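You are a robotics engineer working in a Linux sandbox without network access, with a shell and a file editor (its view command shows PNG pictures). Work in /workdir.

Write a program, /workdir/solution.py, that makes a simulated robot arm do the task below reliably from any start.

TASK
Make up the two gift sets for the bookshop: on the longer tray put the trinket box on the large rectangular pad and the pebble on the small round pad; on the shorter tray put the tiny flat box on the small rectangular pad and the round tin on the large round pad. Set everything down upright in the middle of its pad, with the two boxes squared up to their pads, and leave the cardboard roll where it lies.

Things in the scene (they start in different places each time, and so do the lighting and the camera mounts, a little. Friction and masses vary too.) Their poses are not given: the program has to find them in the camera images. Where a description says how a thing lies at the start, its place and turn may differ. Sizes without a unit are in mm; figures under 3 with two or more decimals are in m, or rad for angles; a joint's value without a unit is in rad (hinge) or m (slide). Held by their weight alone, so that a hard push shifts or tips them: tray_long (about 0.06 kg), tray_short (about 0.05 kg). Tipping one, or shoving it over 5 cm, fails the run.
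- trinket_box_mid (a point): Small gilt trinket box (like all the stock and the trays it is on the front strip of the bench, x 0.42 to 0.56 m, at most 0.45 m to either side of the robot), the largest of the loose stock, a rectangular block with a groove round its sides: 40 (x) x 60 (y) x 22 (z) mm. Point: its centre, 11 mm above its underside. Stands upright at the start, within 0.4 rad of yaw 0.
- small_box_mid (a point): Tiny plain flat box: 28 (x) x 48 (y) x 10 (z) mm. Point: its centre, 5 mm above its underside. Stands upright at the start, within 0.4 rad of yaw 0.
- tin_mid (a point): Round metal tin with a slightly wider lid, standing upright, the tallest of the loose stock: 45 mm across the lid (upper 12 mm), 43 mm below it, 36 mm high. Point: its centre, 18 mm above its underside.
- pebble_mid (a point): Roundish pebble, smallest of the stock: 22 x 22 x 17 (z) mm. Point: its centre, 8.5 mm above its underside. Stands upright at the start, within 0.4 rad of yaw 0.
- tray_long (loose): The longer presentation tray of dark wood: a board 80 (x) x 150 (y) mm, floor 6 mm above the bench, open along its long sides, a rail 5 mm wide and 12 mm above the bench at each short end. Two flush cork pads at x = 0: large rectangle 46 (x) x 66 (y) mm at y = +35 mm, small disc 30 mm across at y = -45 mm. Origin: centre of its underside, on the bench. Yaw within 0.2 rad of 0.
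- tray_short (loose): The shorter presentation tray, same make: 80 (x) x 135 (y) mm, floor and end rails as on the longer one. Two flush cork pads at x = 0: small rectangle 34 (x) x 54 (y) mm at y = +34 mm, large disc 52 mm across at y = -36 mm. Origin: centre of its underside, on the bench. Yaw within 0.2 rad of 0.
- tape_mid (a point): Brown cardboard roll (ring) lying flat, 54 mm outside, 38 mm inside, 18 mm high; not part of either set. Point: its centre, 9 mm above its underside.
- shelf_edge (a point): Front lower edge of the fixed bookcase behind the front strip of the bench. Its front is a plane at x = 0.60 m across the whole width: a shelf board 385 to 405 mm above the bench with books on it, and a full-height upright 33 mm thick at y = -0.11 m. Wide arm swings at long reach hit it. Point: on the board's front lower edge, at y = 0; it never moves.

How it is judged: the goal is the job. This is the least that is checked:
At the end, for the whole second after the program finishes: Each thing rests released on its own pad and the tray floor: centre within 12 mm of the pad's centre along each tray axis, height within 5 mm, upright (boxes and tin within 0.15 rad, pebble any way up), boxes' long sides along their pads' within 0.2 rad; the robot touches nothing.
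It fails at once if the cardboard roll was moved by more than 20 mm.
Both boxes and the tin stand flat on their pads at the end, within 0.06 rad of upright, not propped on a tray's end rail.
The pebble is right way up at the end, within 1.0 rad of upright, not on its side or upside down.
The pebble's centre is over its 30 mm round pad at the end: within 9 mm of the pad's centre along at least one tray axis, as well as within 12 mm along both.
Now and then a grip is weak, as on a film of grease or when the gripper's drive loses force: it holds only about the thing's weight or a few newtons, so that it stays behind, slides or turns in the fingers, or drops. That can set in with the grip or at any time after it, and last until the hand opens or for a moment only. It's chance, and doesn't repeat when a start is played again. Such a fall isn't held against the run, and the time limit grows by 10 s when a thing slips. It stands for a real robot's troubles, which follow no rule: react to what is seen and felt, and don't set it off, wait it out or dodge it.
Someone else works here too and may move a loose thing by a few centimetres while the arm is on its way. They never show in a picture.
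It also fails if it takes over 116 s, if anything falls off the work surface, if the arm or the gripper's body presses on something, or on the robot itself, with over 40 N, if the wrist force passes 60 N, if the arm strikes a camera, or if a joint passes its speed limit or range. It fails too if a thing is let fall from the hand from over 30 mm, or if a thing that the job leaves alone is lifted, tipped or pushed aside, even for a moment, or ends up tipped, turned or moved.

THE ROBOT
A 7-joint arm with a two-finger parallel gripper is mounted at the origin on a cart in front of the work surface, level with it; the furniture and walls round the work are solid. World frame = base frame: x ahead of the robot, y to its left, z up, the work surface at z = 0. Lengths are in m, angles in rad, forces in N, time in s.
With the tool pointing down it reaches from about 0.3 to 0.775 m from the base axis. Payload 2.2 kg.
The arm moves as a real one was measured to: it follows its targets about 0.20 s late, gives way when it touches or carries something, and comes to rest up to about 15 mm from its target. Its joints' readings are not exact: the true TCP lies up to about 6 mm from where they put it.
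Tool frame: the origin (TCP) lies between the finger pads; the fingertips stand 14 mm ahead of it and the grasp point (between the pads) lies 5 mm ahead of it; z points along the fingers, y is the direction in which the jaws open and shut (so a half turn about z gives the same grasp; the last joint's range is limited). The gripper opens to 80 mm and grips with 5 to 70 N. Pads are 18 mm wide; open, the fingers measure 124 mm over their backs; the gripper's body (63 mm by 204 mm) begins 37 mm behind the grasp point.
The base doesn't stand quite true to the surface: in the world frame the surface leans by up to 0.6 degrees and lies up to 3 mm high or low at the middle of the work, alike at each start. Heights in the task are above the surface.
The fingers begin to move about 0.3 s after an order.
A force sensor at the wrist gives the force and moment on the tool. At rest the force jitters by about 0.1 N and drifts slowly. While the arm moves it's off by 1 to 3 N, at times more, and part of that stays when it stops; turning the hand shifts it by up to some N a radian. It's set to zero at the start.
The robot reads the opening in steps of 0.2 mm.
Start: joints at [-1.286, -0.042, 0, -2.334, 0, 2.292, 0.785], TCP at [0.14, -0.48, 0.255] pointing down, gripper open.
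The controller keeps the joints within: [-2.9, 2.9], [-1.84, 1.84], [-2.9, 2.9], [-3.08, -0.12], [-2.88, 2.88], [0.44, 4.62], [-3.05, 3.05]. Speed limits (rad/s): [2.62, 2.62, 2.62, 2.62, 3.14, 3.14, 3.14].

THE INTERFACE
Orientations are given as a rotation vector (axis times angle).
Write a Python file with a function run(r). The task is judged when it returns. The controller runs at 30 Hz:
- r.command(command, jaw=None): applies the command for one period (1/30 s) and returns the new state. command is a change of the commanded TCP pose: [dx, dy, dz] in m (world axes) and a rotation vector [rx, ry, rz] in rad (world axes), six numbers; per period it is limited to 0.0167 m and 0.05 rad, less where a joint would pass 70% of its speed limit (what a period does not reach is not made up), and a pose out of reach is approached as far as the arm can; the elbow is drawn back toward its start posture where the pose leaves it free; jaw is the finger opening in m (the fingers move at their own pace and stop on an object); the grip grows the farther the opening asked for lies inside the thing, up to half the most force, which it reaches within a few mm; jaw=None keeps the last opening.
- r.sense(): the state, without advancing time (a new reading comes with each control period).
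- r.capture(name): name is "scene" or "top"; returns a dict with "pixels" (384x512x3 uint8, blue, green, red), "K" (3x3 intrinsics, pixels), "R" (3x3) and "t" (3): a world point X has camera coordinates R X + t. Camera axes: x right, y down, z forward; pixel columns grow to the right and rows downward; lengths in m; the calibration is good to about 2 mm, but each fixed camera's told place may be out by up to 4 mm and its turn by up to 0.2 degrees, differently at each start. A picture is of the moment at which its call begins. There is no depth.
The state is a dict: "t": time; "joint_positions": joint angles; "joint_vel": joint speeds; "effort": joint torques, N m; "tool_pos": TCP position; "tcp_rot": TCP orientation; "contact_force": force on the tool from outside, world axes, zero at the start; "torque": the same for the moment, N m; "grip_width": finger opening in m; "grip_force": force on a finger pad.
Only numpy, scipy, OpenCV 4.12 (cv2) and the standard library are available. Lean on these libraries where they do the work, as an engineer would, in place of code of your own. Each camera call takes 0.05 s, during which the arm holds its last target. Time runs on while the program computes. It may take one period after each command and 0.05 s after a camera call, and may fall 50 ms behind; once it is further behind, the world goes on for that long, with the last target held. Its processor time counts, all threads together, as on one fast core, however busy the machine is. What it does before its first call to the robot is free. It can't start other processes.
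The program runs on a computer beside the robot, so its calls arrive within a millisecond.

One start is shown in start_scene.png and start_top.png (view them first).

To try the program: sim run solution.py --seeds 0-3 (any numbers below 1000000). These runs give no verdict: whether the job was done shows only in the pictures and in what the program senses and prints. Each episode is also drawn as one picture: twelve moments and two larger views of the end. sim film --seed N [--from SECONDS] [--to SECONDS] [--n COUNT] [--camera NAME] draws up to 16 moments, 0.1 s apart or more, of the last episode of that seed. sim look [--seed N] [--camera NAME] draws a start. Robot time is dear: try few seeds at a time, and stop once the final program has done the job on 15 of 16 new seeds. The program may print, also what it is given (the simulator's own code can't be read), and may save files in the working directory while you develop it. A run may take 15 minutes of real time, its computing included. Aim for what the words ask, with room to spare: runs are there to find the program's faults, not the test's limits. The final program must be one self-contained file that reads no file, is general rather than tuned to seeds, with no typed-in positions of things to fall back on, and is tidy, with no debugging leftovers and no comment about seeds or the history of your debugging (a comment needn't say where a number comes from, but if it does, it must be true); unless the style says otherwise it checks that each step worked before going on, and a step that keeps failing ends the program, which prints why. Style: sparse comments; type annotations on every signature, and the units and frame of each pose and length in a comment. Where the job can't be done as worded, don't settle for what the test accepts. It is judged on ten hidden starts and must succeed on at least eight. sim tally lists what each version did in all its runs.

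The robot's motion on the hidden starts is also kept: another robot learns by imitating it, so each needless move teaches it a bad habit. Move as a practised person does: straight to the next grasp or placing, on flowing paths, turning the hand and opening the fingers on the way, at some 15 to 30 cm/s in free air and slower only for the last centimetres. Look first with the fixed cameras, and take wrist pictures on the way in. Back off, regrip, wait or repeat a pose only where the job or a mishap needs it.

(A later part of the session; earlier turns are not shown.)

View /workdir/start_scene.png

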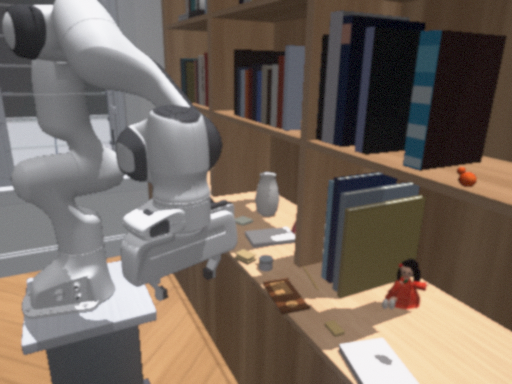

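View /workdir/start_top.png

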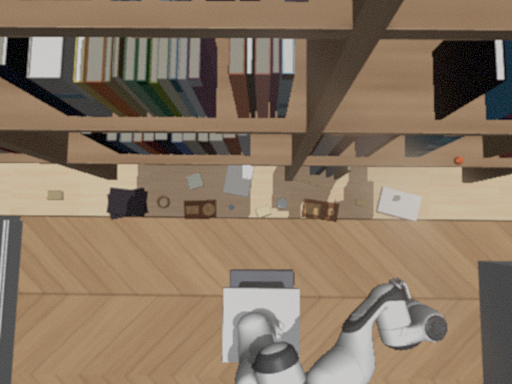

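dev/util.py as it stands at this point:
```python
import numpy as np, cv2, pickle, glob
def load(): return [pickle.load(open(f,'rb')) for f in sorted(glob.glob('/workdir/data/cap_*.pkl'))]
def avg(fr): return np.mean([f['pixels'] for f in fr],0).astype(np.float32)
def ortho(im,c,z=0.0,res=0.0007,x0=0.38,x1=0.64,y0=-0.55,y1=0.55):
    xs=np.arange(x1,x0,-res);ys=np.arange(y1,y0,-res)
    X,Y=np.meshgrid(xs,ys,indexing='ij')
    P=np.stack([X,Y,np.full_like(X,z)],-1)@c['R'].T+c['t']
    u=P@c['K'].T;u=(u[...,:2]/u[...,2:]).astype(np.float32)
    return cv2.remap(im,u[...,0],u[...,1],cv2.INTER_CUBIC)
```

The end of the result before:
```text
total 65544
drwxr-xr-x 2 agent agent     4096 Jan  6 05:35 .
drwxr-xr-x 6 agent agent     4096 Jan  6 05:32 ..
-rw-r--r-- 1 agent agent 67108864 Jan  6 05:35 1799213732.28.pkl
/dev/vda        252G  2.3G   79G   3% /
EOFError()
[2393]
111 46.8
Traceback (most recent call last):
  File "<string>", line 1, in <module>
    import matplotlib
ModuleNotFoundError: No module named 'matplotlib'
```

```bash
cd /workdir; cat >> dev/util.py <<'E'
def plot(fn,t,panels,W=1800,H=210):
    out=[]
    cols=[(0,0,220),(0,150,0),(220,0,0),(0,0,0),(200,0,200),(0,160,200)]
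    for name,ys,*lim in panels:
        ys=np.array(ys,float).reshape(len(t),-1); im=np.full((H,W,3),255,np.uint8)
        lo,hi=lim[0] if lim else (np.nanmin(ys),np.nanmax(ys)+1e-9)
        X=lambda x:(x-t[0])/(t[-1]-t[0])*(W-60)+55; Y=lambda y:H-12-(np.clip(y,lo,hi)-lo)/(hi-lo)*(H-24)
        for g in np.linspace(lo,hi,5):
            cv2.line(im,(50,int(Y(g))),(W,int(Y(g))),(220,)*3); cv2.putText(im,'%.3g'%g,(0,int(Y(g))+4),0,.4,(0,0,0))
        for g in range(int(t[0])+1,int(t[-1])+1):
            cv2.line(im,(int(X(g)),0),(int(X(g)),H),(220,)*3); cv2.putText(im,str(g),(int(X(g)),H-2),0,.35,(0,0,0))
        for y,c in zip(ys.T,cols): cv2.polylines(im,[(np.c_[X(t),Y(y)]*16).astype(np.int32)],False,c,1,cv2.LINE_AA,4)
        cv2.putText(im,name,(60,14),0,.5,(0,0,0)); out.append(im)
    cv2.imwrite(fn,np.vstack(out))
E
cat > dev/a.py <<'E'
import sys;sys.path.insert(0,'dev')
from util import *
from scipy.spatial.transform import Rotation as Ro
log,shots=pickle.load(open('data/e1.pkl','rb'))
S=lambda k:np.array([l[2][k] for l in log]); t=S('t'); P=S('tool_pos')
C=np.cumsum([l[0] for l in log],0); cp=C[:,:3]+P[0]
Rc=Ro.from_rotvec(np.c_[C[:,3:5],C[:,5]])*Ro.from_rotvec(S('tcp_rot')[0])
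er=(Ro.from_rotvec(S('tcp_rot'))*Rc.inv()).as_rotvec()
lag=np.array([np.interp(t-0.2,t,cp[:,i]) for i in range(3)]).T
for n,(a,b) in enumerate([(0,28),(43,70)]):
  m=(t>a)&(t<b)
  plot(f'/tmp/p{n}.png',t[m],[('pos',P[m]),('z',np.c_[P[m,2],cp[m,2]]*1e3,(0,60)),('err vs lagged',(P-lag)[m]*1e3,(-20,20)),('rot err',er[m],(-.04,.04)),('F',S('contact_force')[m],(-10,10)),('T',S('torque')[m],(-1,1)),('grip',np.c_[S('grip_width')*1e3,S('grip_force')][m])])
ims=[]
for tt in (7,11.5,14.5,20,28,45):
  row=[]
  for c in('top','scene'):
    n,st,sh=min((s for s in shots if s[0]==c),key=lambda s:abs(s[1]['t']-tt))
    p=sh['K']@(sh['R']@st['tool_pos']+sh['t']);p=p[:2]/p[2]
    row.append(cv2.resize(cv2.getRectSubPix(sh['pixels'],(90,90),tuple(p)),None,fx=4,fy=4,interpolation=cv2.INTER_CUBIC))
  ims.append(np.vstack(row))
cv2.imwrite('/tmp/h.png',np.hstack(ims))
E
python3 dev/a.py
```

View /tmp/p0.png

View /tmp/p1.png

View /tmp/h.png

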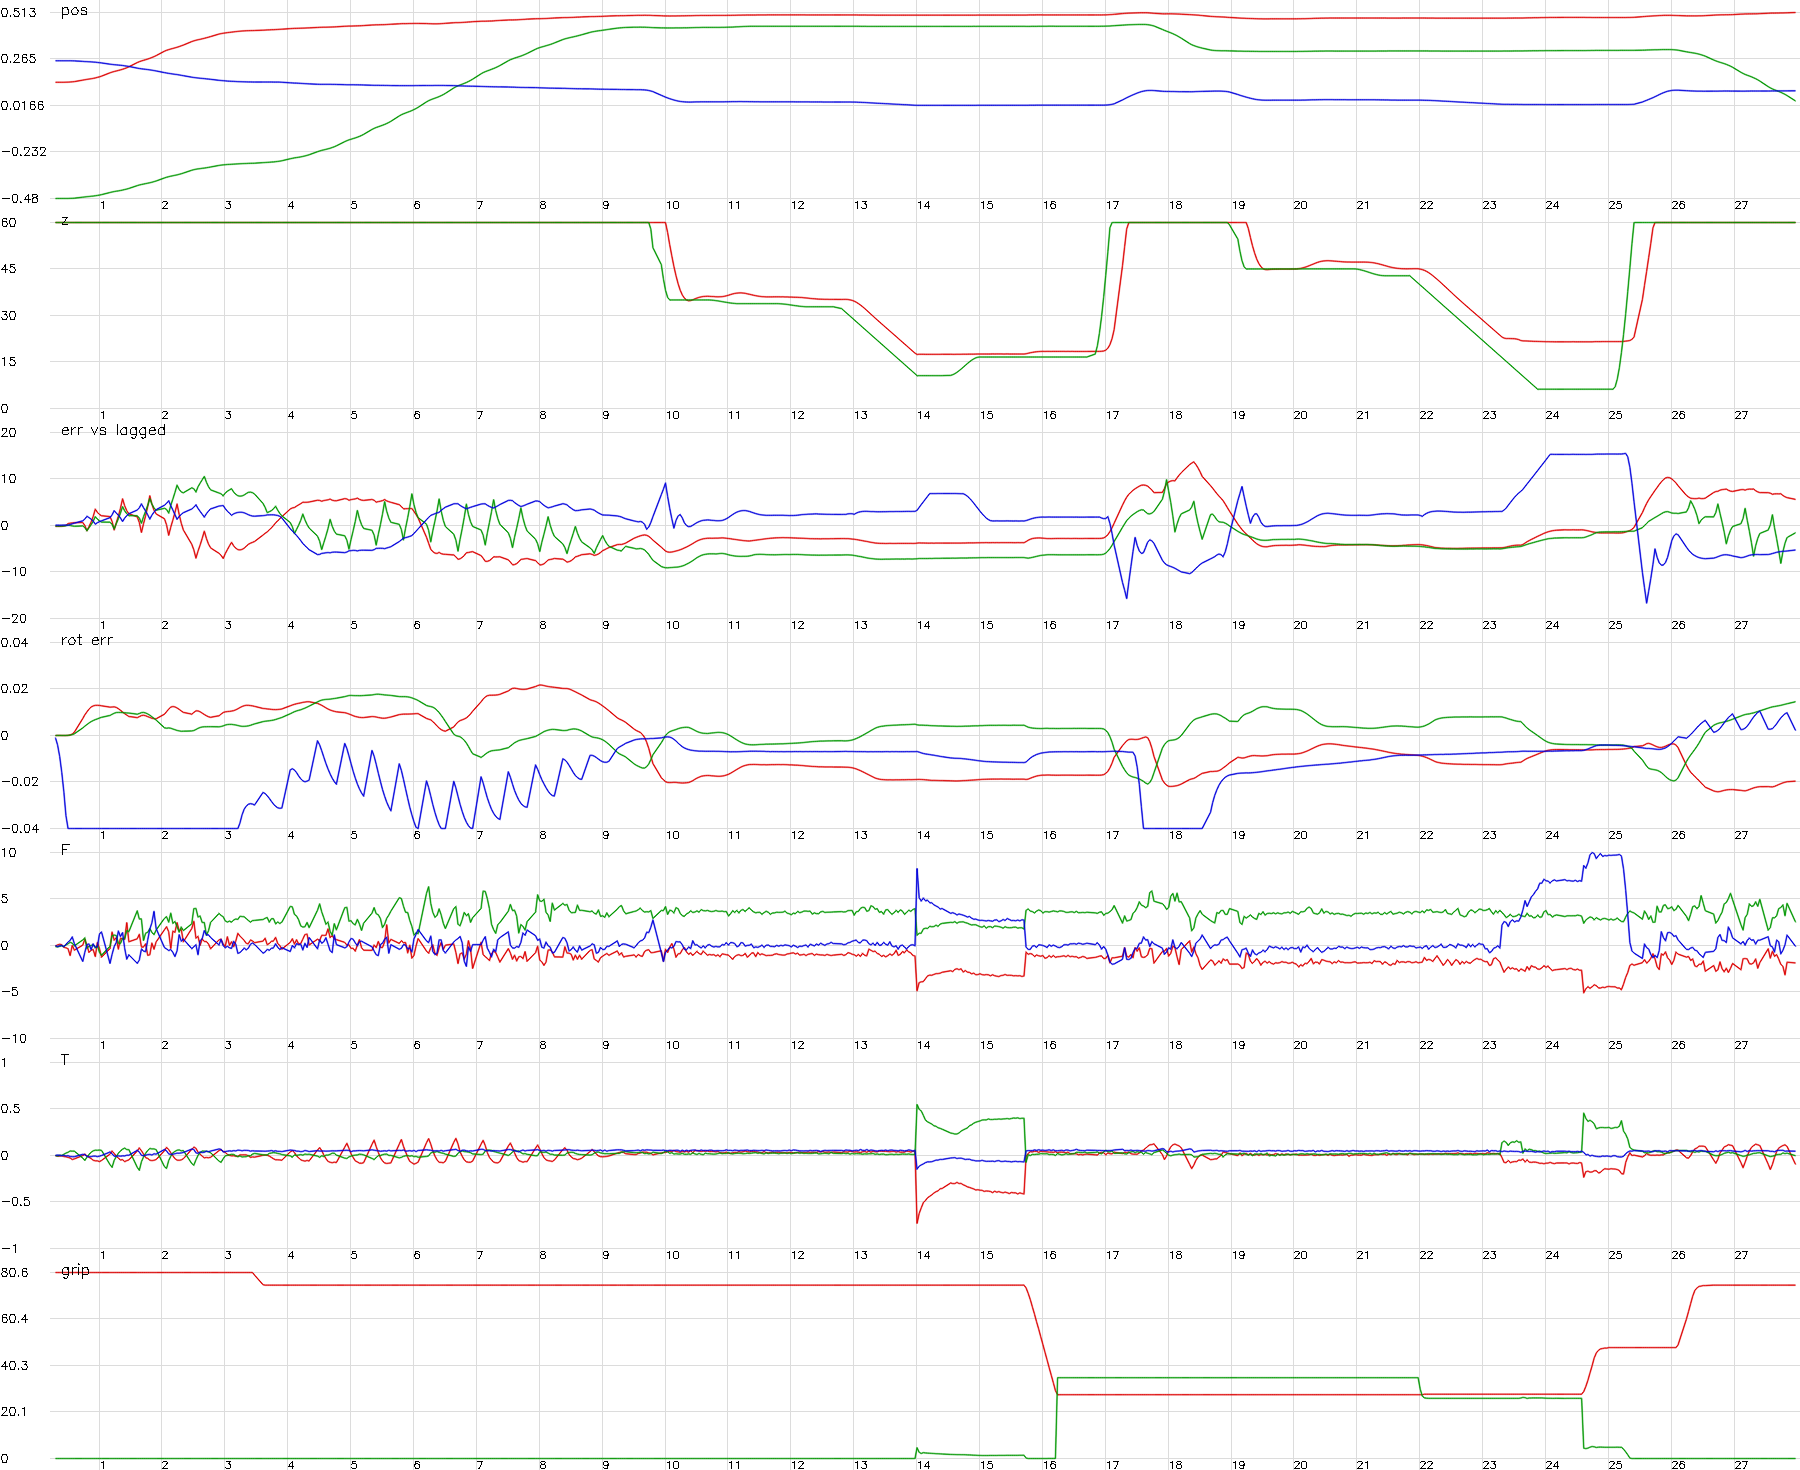

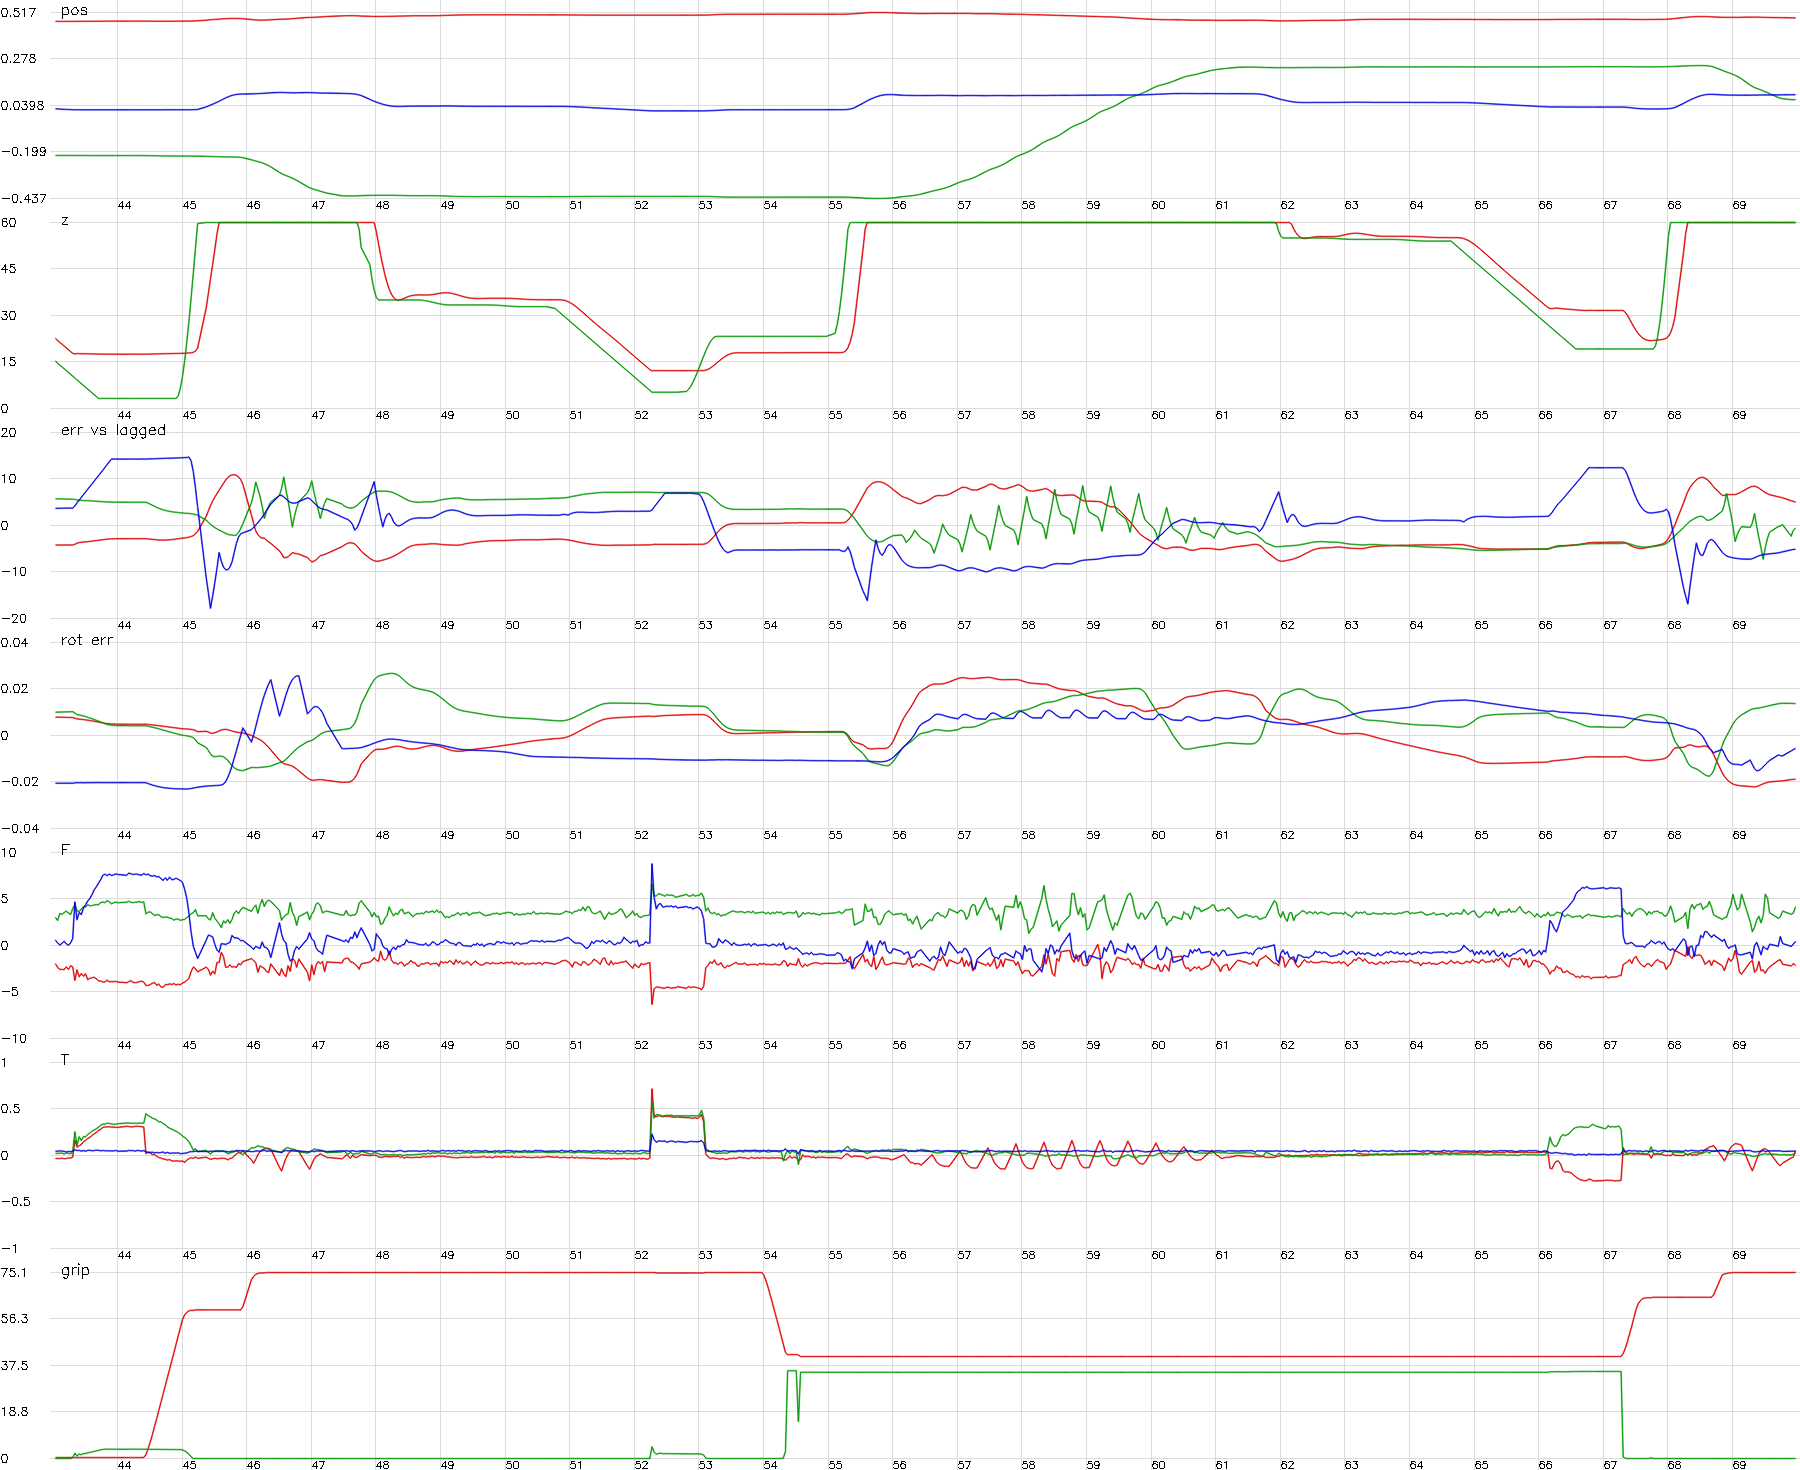

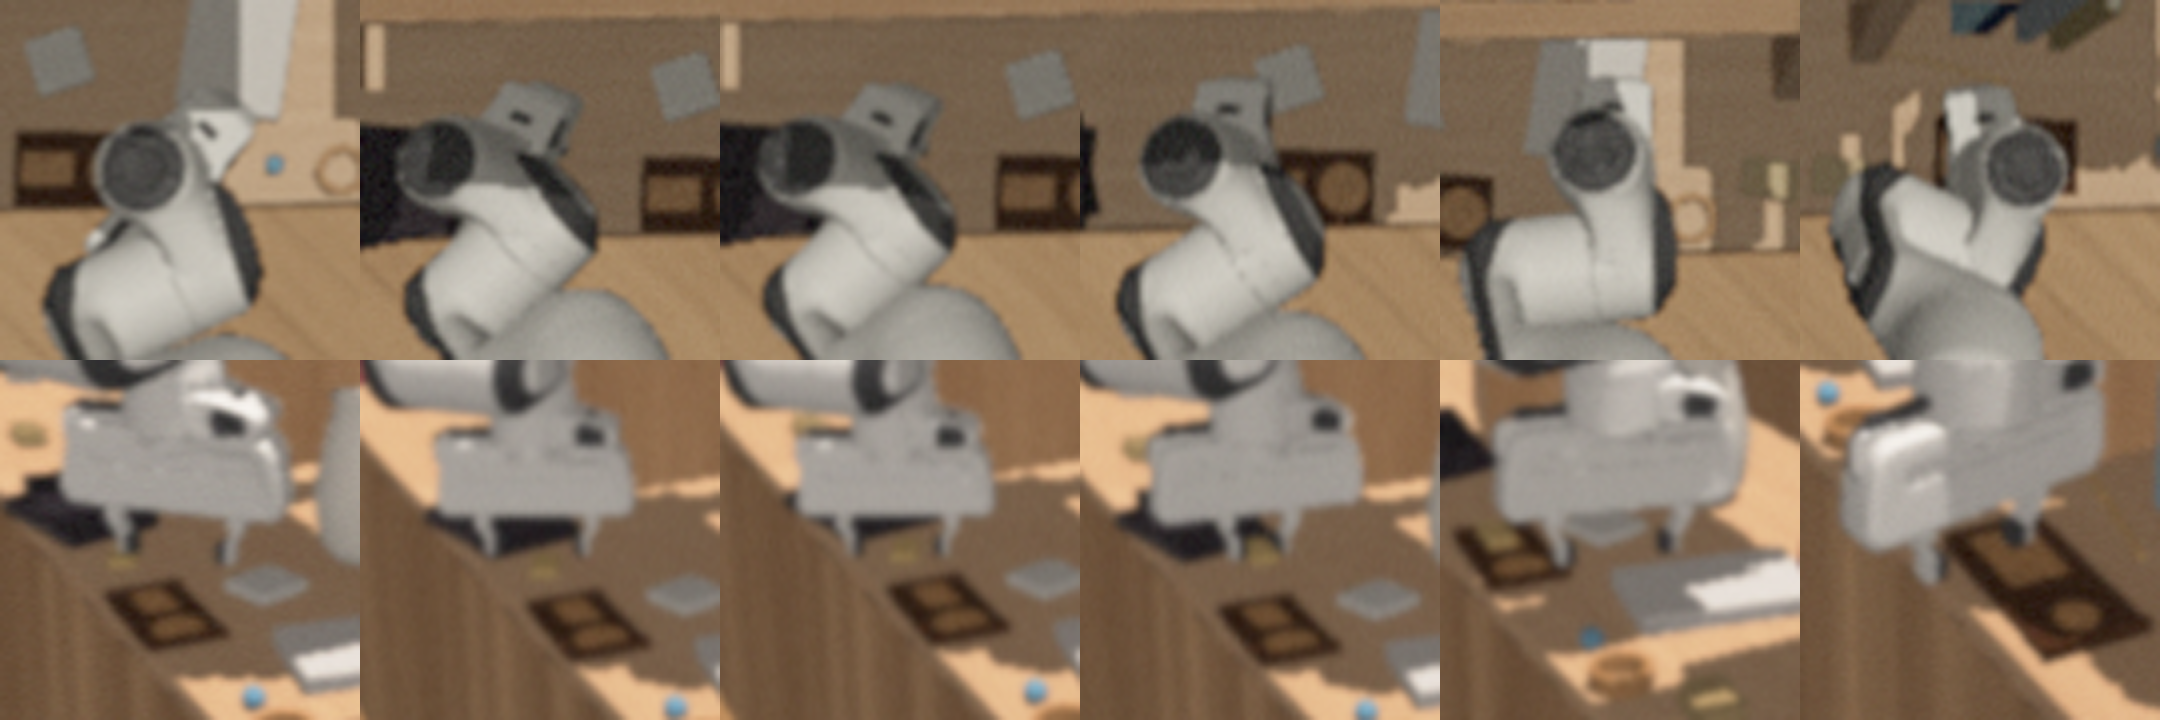

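```bash
cd /workdir; cat > dev/a2.py <<'E'
import sys;sys.path.insert(0,'dev')
from util import *
from scipy.spatial.transform import Rotation as Ro
from scipy.optimize import least_squares
from scipy.signal import lsim
np.set_printoptions(precision=4,suppress=True,linewidth=200)
DH=[(0,.333,0),(0,0,-1),(0,.316,1),(.0825,0,1),(-.0825,.384,-1),(0,0,1),(.088,0,1)]
def fk(q):
    T=np.eye(4);o=[]
    for (a,d,al),th in zip(DH,q):
        A=np.eye(4);A[:3,:3]=Ro.from_euler('XZ',[al*np.pi/2,th]).as_matrix();A[:3,3]=[a,0,0]+A[:3,2]*d;T=T@A;o.append(T)
    return o
log,shots=pickle.load(open('data/e1.pkl','rb'))
S=lambda k:np.array([l[2][k] for l in log]); t=S('t'); P=S('tool_pos');Q=S('joint_positions')
for i in (0,400,1500): T=fk(Q[i])[-1];print(T[:3,:3].T@(P[i]-T[:3,3]),Q[i])
cp=np.cumsum([l[0] for l in log],0)[:,:3]+P[0]
J=np.array([[np.cross(T[:3,2],p-T[:3,3]) for T in fk(q)] for q,p in zip(Q,P)])
tt=np.arange(t[0]-1/30,t[-1],1/240); u=cp[np.minimum(np.searchsorted(t,tt,'right'),len(t)-1)]
ok=(np.abs(S('contact_force')[:,2])<2.5)&~((t>28)&(t<45))
def model(x,ret=False):
    d,t1,t2,w=x
    from scipy.signal import lfilter
    y=u-u[0]
    for tau in(t1,t2):
        a=np.exp(-1/240/abs(tau));y=lfilter([1-a],[1,-a],y,axis=0)
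    y=np.array([np.interp(t-d,tt,y[:,i]) for i in range(3)]).T+u[0]
    s=np.zeros_like(Q)
    for i in range(1,len(t)):
        dq=Q[i]-Q[i-1]; s[i]=s[i-1]+(np.sign(dq)-s[i-1])*(1-np.exp(-np.abs(dq)/w))
    A=(J*s[...,None]).transpose(0,2,1)[ok].reshape(-1,7)[:,:6]; b=(P-y)[ok].ravel()
    e=np.linalg.lstsq(A,b,rcond=None)[0]
    if ret: print(x,e,b.std(),(A@e-b).std())
    return A@e-b
f=least_squares(model,[.1,.06,.03,.003],diff_step=1e-2);model(f.x,True)
D=load()
d=D[2]; 
im=cv2.resize(avg(d['scene'])[150:384,200:470],None,fx=5,fy=5,interpolation=cv2.INTER_CUBIC).clip(0,255).astype(np.uint8);c=d['scene'][0]
def pr(p): q=c['K']@(c['R']@np.array(p)+c['t']);return tuple((((q[:2]/q[2]-[200,150])+.5)*5-.5).astype(int))
for x in(.6,.65,.7,.75):cv2.line(im,pr([x,-.6,0]),pr([x,.6,0]),(0,255,0))
for y in np.arange(-.5,.6,.1):cv2.line(im,pr([.44,y,0]),pr([.75,y,0]),(255,0,0));cv2.putText(im,'%.1f'%y,pr([.42,y,0]),0,.5,(255,255,255))
cv2.imwrite('/tmp/s.png',im)
o=np.mean([ortho(avg(d['top']),d['top'][0],res=0.0008,x0=0.4,x1=0.7,y0=-0.7,y1=0.7) for d in D],0).clip(0,255).astype(np.uint8)
for x in(.6,.62,.64):cv2.line(o,(0,int((.7-x)/.0008)),(2000,int((.7-x)/.0008)),(0,255,0))
for y in np.arange(-.6,.7,.1):cv2.line(o,(int((.7-y)/.0008),0),(int((.7-y)/.0008),400),(255,0,0));cv2.putText(o,'%.1f'%y,(int((.7-y)/.0008),360),0,.5,(255,255,255))
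cv2.imwrite('/tmp/o.png',o)
E
python3 dev/a2.py
```

View /tmp/s.png

View /tmp/o.png

```text
[-0.     -0.      0.2056] [-1.2861 -0.0424  0.0002 -2.3339 -0.      2.2923  0.7854]
[ 0.     -0.      0.2056] [ 0.6992  0.824   0.0251 -1.689  -0.0483  2.4995  0.4167]
[ 0.     -0.      0.2056] [-0.6689  0.635   0.0031 -1.8063  0.0224  2.4256 -1.4741]
[ 0.0905  0.12   -0.0482  0.0005] [ 0.0035 -0.0079  0.0047 -0.0089 -0.0611 -0.0151] 0.004674250451529056 0.003240130556734366
```

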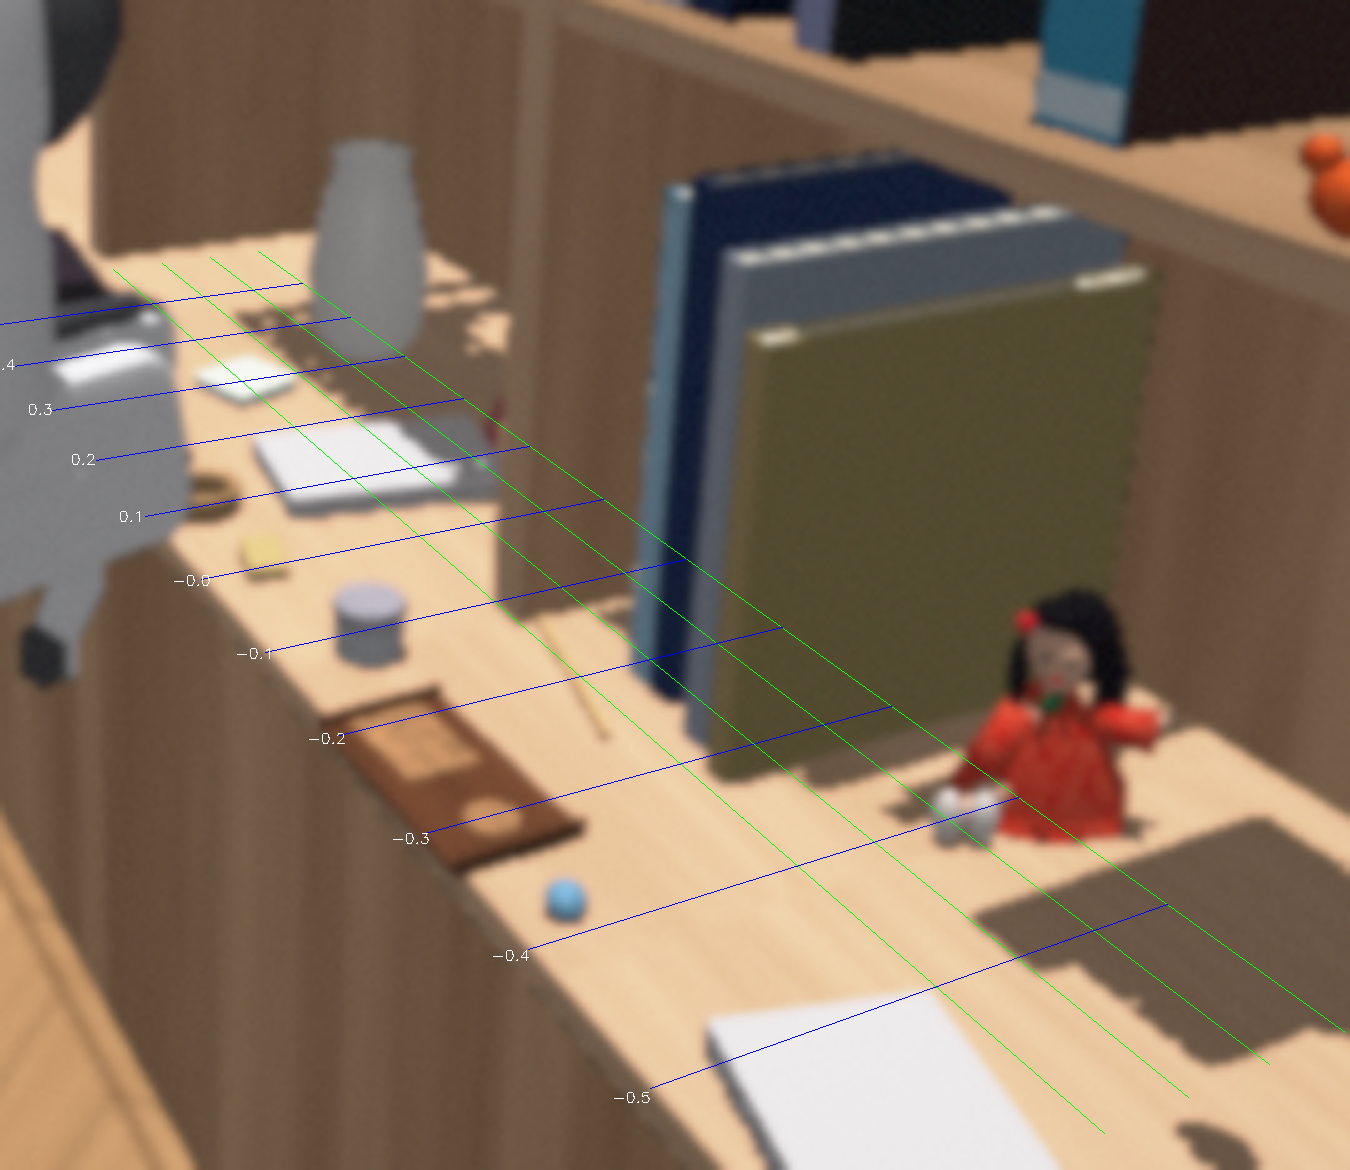

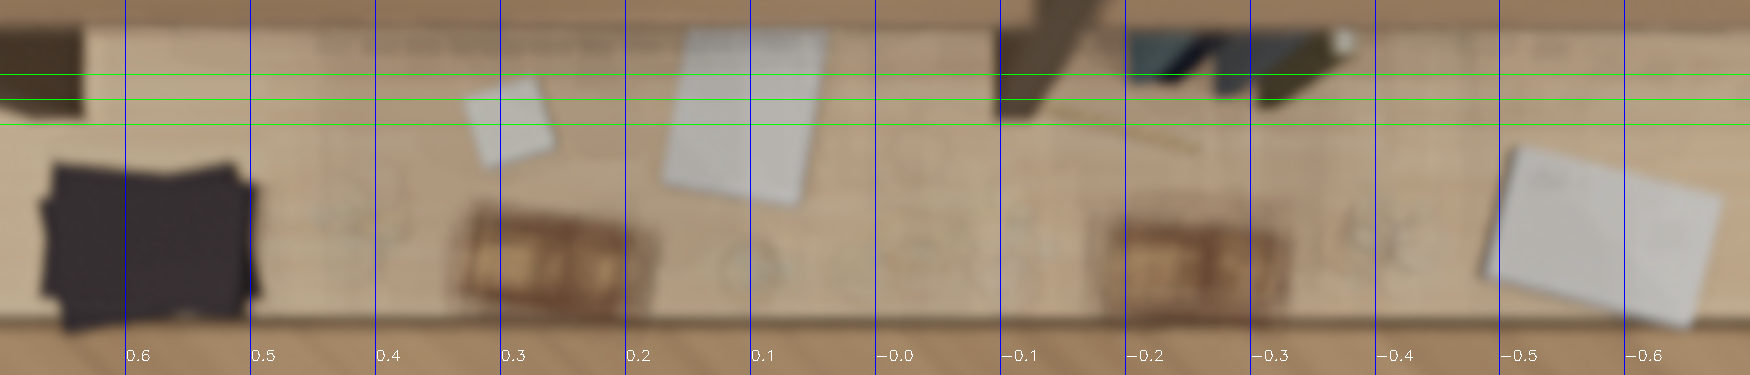

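```bash
cd /workdir; cat > dev/a3.py <<'E'
import sys;sys.path.insert(0,'dev')
from util import *
from scipy.spatial.transform import Rotation as Ro
from scipy.ndimage import map_coordinates as mc
np.set_printoptions(precision=2,suppress=True,linewidth=200)
log,shots=pickle.load(open('data/e1.pkl','rb'))
D=load()
L=[(st,c) for n,st,c in shots if n=='top'][2:]+[(d['s'],d['top'][0]) for d in D]
ims=[];rows=[]
for st,c in L:
    R=Ro.from_rotvec(st['tcp_rot']); g=c['pixels'].mean(2)
    pr=lambda P:(lambda p:p[...,:2]/p[...,2:])((P@c['R'].T+c['t'])@c['K'].T)
    a=np.linspace(0,2*np.pi,36,endpoint=False)
    ring=lambda r:pr(st['tool_pos']+R.apply(np.c_[r*np.cos(a),r*np.sin(a),-0.285+0*a]))
    s=np.arange(-5,5.01,.25);G=np.dstack(np.meshgrid(s,s)).reshape(-1,1,2)
    best=(0,)
    for r in np.arange(.028,.042,.001):
        i,o=[mc(g,(ring(r+e)+G).T[::-1],order=1) for e in(-.002,.002)]
        sc=np.minimum((o-i)/(o+i),.15).mean(0)
        w=np.maximum(sc-.9*sc.max(),0)
        if sc.max()>best[0]:best=(sc.max(),r,w@G[:,0]/w.sum())
    cen=ring(0)[0]
    ims.append(cv2.resize(cv2.getRectSubPix(c['pixels'],(36,36),tuple(cen+best[2])),None,fx=5,fy=5,interpolation=cv2.INTER_CUBIC))
    print('%.1f'%st['t'],st['tool_pos'],'%.3f %.3f'%best[:2],best[2])
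ims+=[ims[0]*0]*(-len(ims)%10)
cv2.imwrite('/tmp/h.png',np.vstack([np.hstack(ims[i:i+10]) for i in range(0,len(ims),10)]))
E
python3 dev/a3.py
```

View /tmp/h.png

```text
0.1 [ 0.14 -0.48  0.26] 0.149 0.031 [-3.76  1.29]
0.6 [ 0.14 -0.48  0.25] 0.150 0.031 [-3.77  1.38]
1.0 [ 0.17 -0.46  0.24] 0.150 0.030 [-3.48  1.39]
1.5 [ 0.22 -0.43  0.22] 0.149 0.031 [-3.09  1.6 ]
1.9 [ 0.28 -0.39  0.2 ] 0.150 0.031 [-2.59  1.85]
2.3 [ 0.34 -0.34  0.18] 0.150 0.031 [-2.3   1.85]
2.8 [ 0.38 -0.31  0.16] 0.148 0.031 [-2.    1.94]
3.5 [ 0.42 -0.29  0.14] 0.150 0.031 [-1.8   2.01]
3.9 [ 0.42 -0.28  0.14] 0.150 0.031 [-1.7   1.97]
4.3 [ 0.43 -0.25  0.13] 0.150 0.031 [-1.58  1.94]
4.8 [ 0.44 -0.2   0.13] 0.150 0.031 [-1.29  1.88]
5.2 [ 0.44 -0.14  0.13] 0.150 0.031 [-1.07  1.79]
5.6 [ 0.45 -0.07  0.12] 0.150 0.031 [-0.8  1.7]
6.1 [0.45 0.01 0.12] 0.150 0.031 [-0.41  1.57]
6.5 [0.46 0.08 0.12] 0.149 0.031 [-0.14  1.29]
6.9 [0.46 0.16 0.12] 0.148 0.032 [0.32 1.22]
7.4 [0.47 0.23 0.12] 0.147 0.032 [0.53 0.81]
7.8 [0.48 0.29 0.11] 0.148 0.031 [0.59 0.85]
8.2 [0.48 0.35 0.11] 0.137 0.031 [0.98 0.83]
8.7 [0.49 0.39 0.11] 0.134 0.030 [0.97 0.92]
9.1 [0.49 0.42 0.1 ] 0.120 0.030 [1.19 0.88]
9.4 [0.5  0.43 0.1 ] 0.117 0.030 [1.11 0.88]
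9.8 [0.5  0.43 0.09] 0.113 0.030 [1.27 0.82]
12.7 [0.5  0.44 0.04] 0.099 0.030 [1.34 0.86]
14.4 [0.5  0.44 0.02] 0.103 0.030 [1.36 0.39]
16.7 [0.5  0.44 0.02] 0.114 0.031 [1.29 0.56]
17.1 [0.5  0.44 0.03] 0.113 0.031 [1.34 0.48]
17.8 [0.51 0.44 0.1 ] 0.119 0.031 [1.44 0.44]
18.2 [0.5  0.38 0.09] 0.136 0.030 [1.04 0.93]
18.5 [0.5  0.32 0.09] 0.149 0.031 [0.61 0.79]
19.0 [0.49 0.31 0.09] 0.150 0.032 [0.65 0.68]
24.2 [0.49 0.31 0.02] 0.148 0.032 [0.53 0.55]
25.4 [0.49 0.31 0.02] 0.150 0.031 [0.4 0.8]
26.1 [0.5  0.31 0.1 ] 0.150 0.031 [0.6 0.8]
26.5 [0.5  0.28 0.09] 0.150 0.031 [0.48 0.94]
27.0 [0.5  0.22 0.09] 0.150 0.031 [0.42 1.09]
27.4 [0.51 0.15 0.09] 0.150 0.031 [0.15 1.23]
27.8 [0.51 0.07 0.09] 0.148 0.031 [-0.21  1.46]
28.3 [ 0.51 -0.    0.1 ] 0.150 0.032 [-0.22  1.54]
28.7 [ 0.51 -0.05  0.1 ] 0.147 0.031 [-0.46  1.85]
29.0 [ 0.51 -0.06  0.1 ] 0.148 0.031 [-0.66  1.96]
29.5 [ 0.51 -0.06  0.09] 0.149 0.031 [-0.69  1.76]
32.3 [ 0.51 -0.08  0.04] 0.148 0.032 [-0.36  1.79]
34.1 [ 0.51 -0.08  0.04] 0.148 0.031 [-0.66  1.81]
36.4 [ 0.51 -0.08  0.03] 0.150 0.032 [-0.35  1.79]
36.8 [ 0.51 -0.08  0.04] 0.149 0.032 [-0.36  1.85]
37.4 [ 0.5  -0.08  0.07] 0.149 0.031 [-0.65  2.06]
37.9 [ 0.5  -0.15  0.09] 0.150 0.031 [-0.91  1.97]
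38.2 [ 0.48 -0.21  0.1 ] 0.144 0.030 [-1.44  1.96]
38.7 [ 0.47 -0.22  0.09] 0.138 0.031 [-1.46  1.95]
44.0 [ 0.47 -0.22  0.02] 0.143 0.031 [-1.53  1.87]
45.2 [ 0.47 -0.22  0.02] 0.132 0.031 [-1.4   1.98]
45.9 [ 0.48 -0.23  0.1 ] 0.149 0.031 [-1.42  2.01]
46.4 [ 0.48 -0.28  0.1 ] 0.143 0.031 [-1.7   1.92]
46.8 [ 0.49 -0.35  0.11] 0.148 0.031 [-1.86  1.86]
0.0 [ 0.14 -0.48  0.26] 0.149 0.031 [-3.77  1.26]
0.0 [ 0.14 -0.48  0.26] 0.149 0.031 [-2.14  0.  ]
0.0 [ 0.14 -0.48  0.26] 0.149 0.031 [-0.03  0.42]
0.0 [ 0.14 -0.48  0.26] 0.150 0.031 [-1.95 -0.32]
0.0 [ 0.14 -0.48  0.26] 0.146 0.031 [-2.46  0.86]
0.0 [ 0.14 -0.48  0.26] 0.146 0.031 [-3.18  2.33]
0.0 [ 0.14 -0.48  0.26] 0.145 0.031 [-0.66  0.41]
0.0 [ 0.14 -0.48  0.26] 0.147 0.031 [-1.85 -0.12]
0.0 [ 0.14 -0.48  0.26] 0.145 0.031 [-1.34  1.2 ]
0.0 [ 0.14 -0.48  0.26] 0.149 0.031 [-2.63 -1.09]
0.0 [ 0.14 -0.48  0.26] 0.149 0.030 [-2.61  0.43]
0.0 [ 0.14 -0.48  0.26] 0.150 0.031 [-1.41  2.42]
0.0 [ 0.14 -0.48  0.26] 0.146 0.031 [-3.15  0.93]
0.0 [ 0.14 -0.48  0.26] 0.145 0.031 [-2.08  0.45]
0.0 [ 0.14 -0.48  0.26] 0.149 0.031 [-2.92  0.98]
0.0 [ 0.14 -0.48  0.26] 0.135 0.031 [-2.37  0.63]
```

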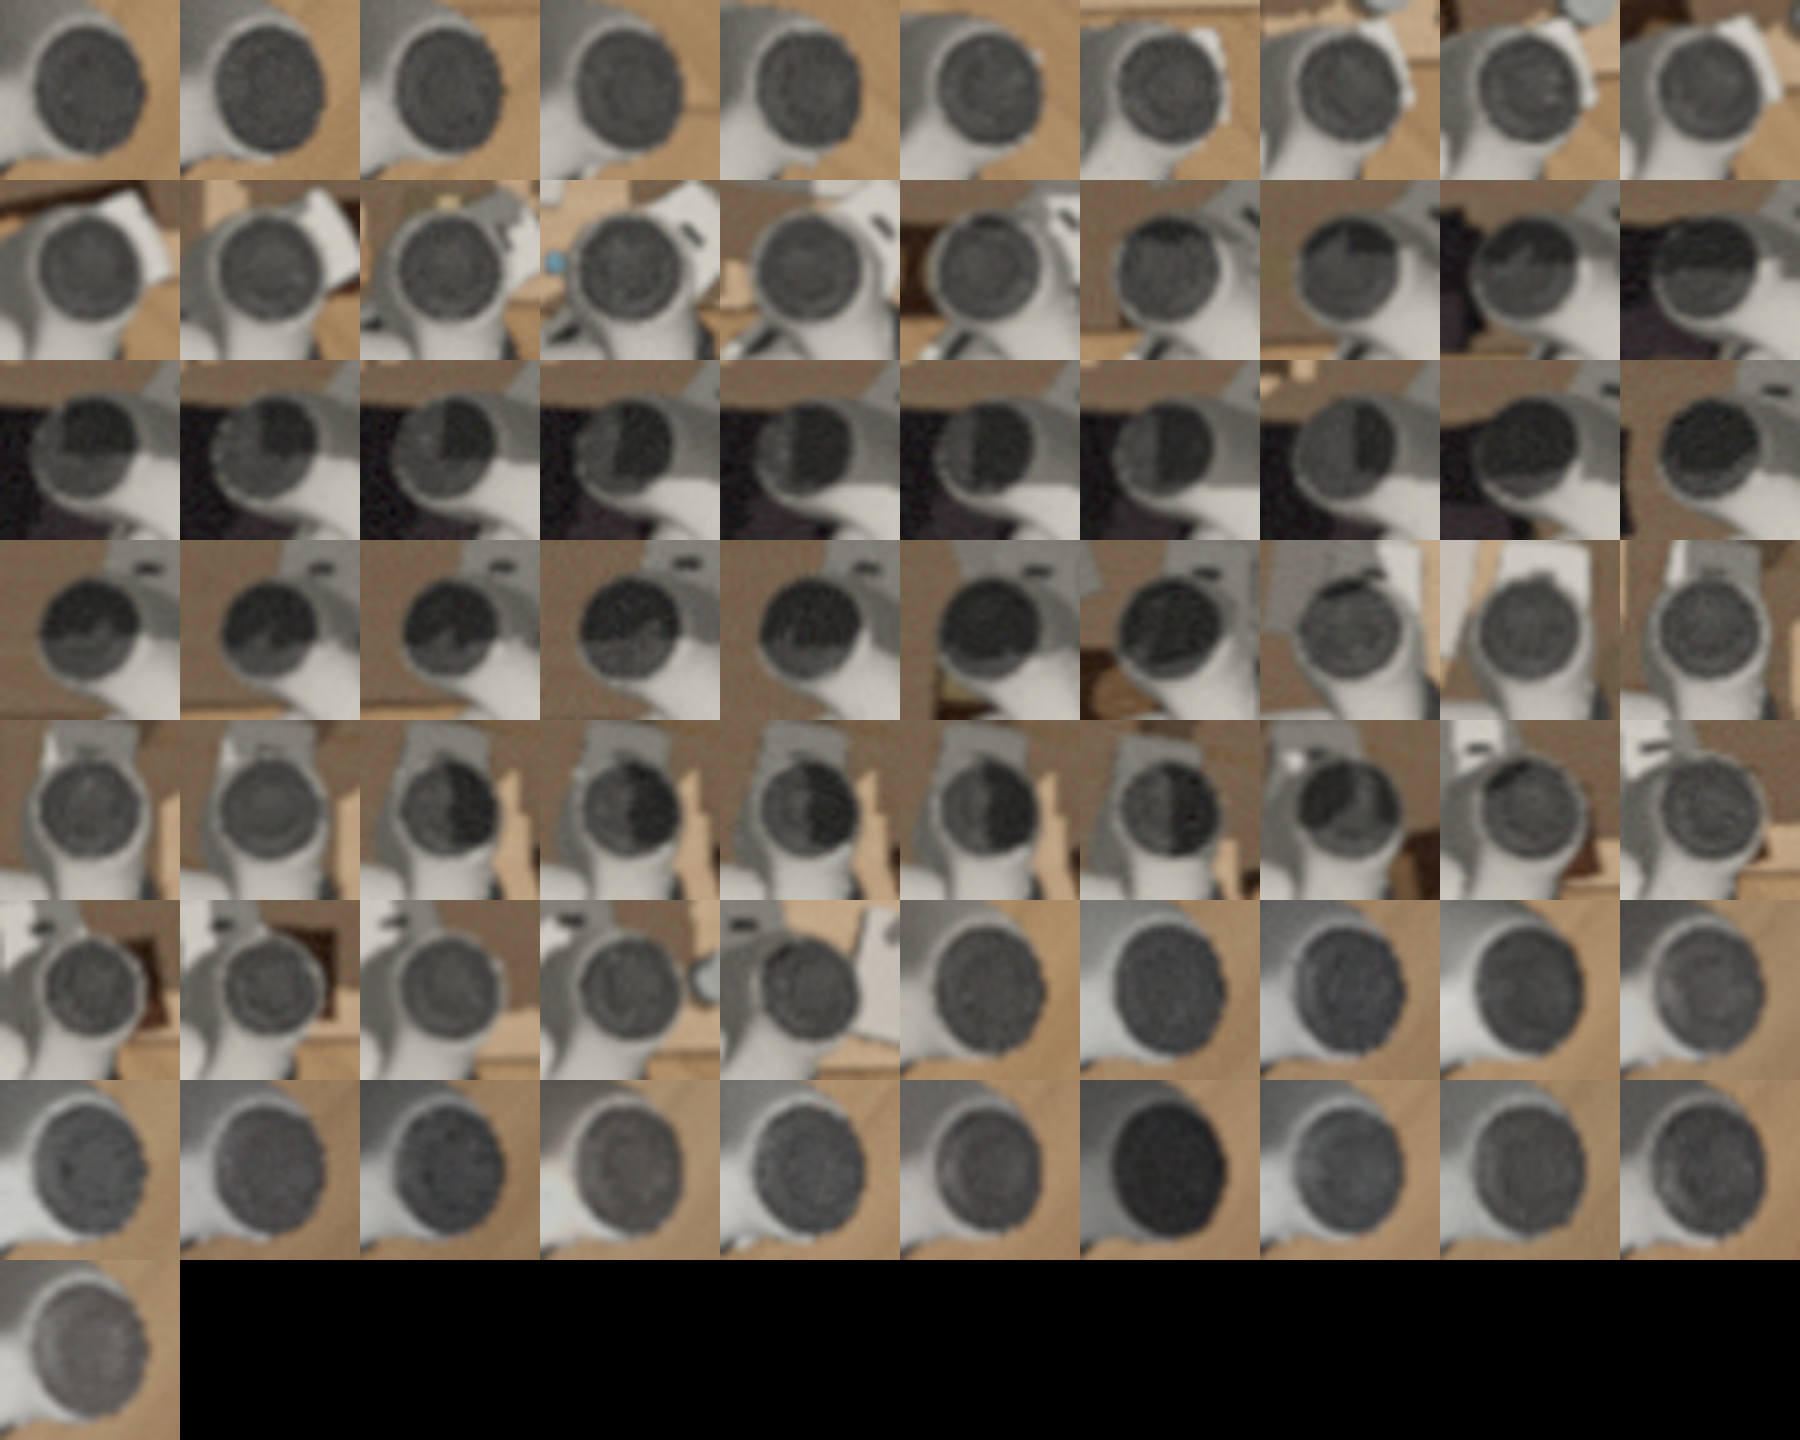

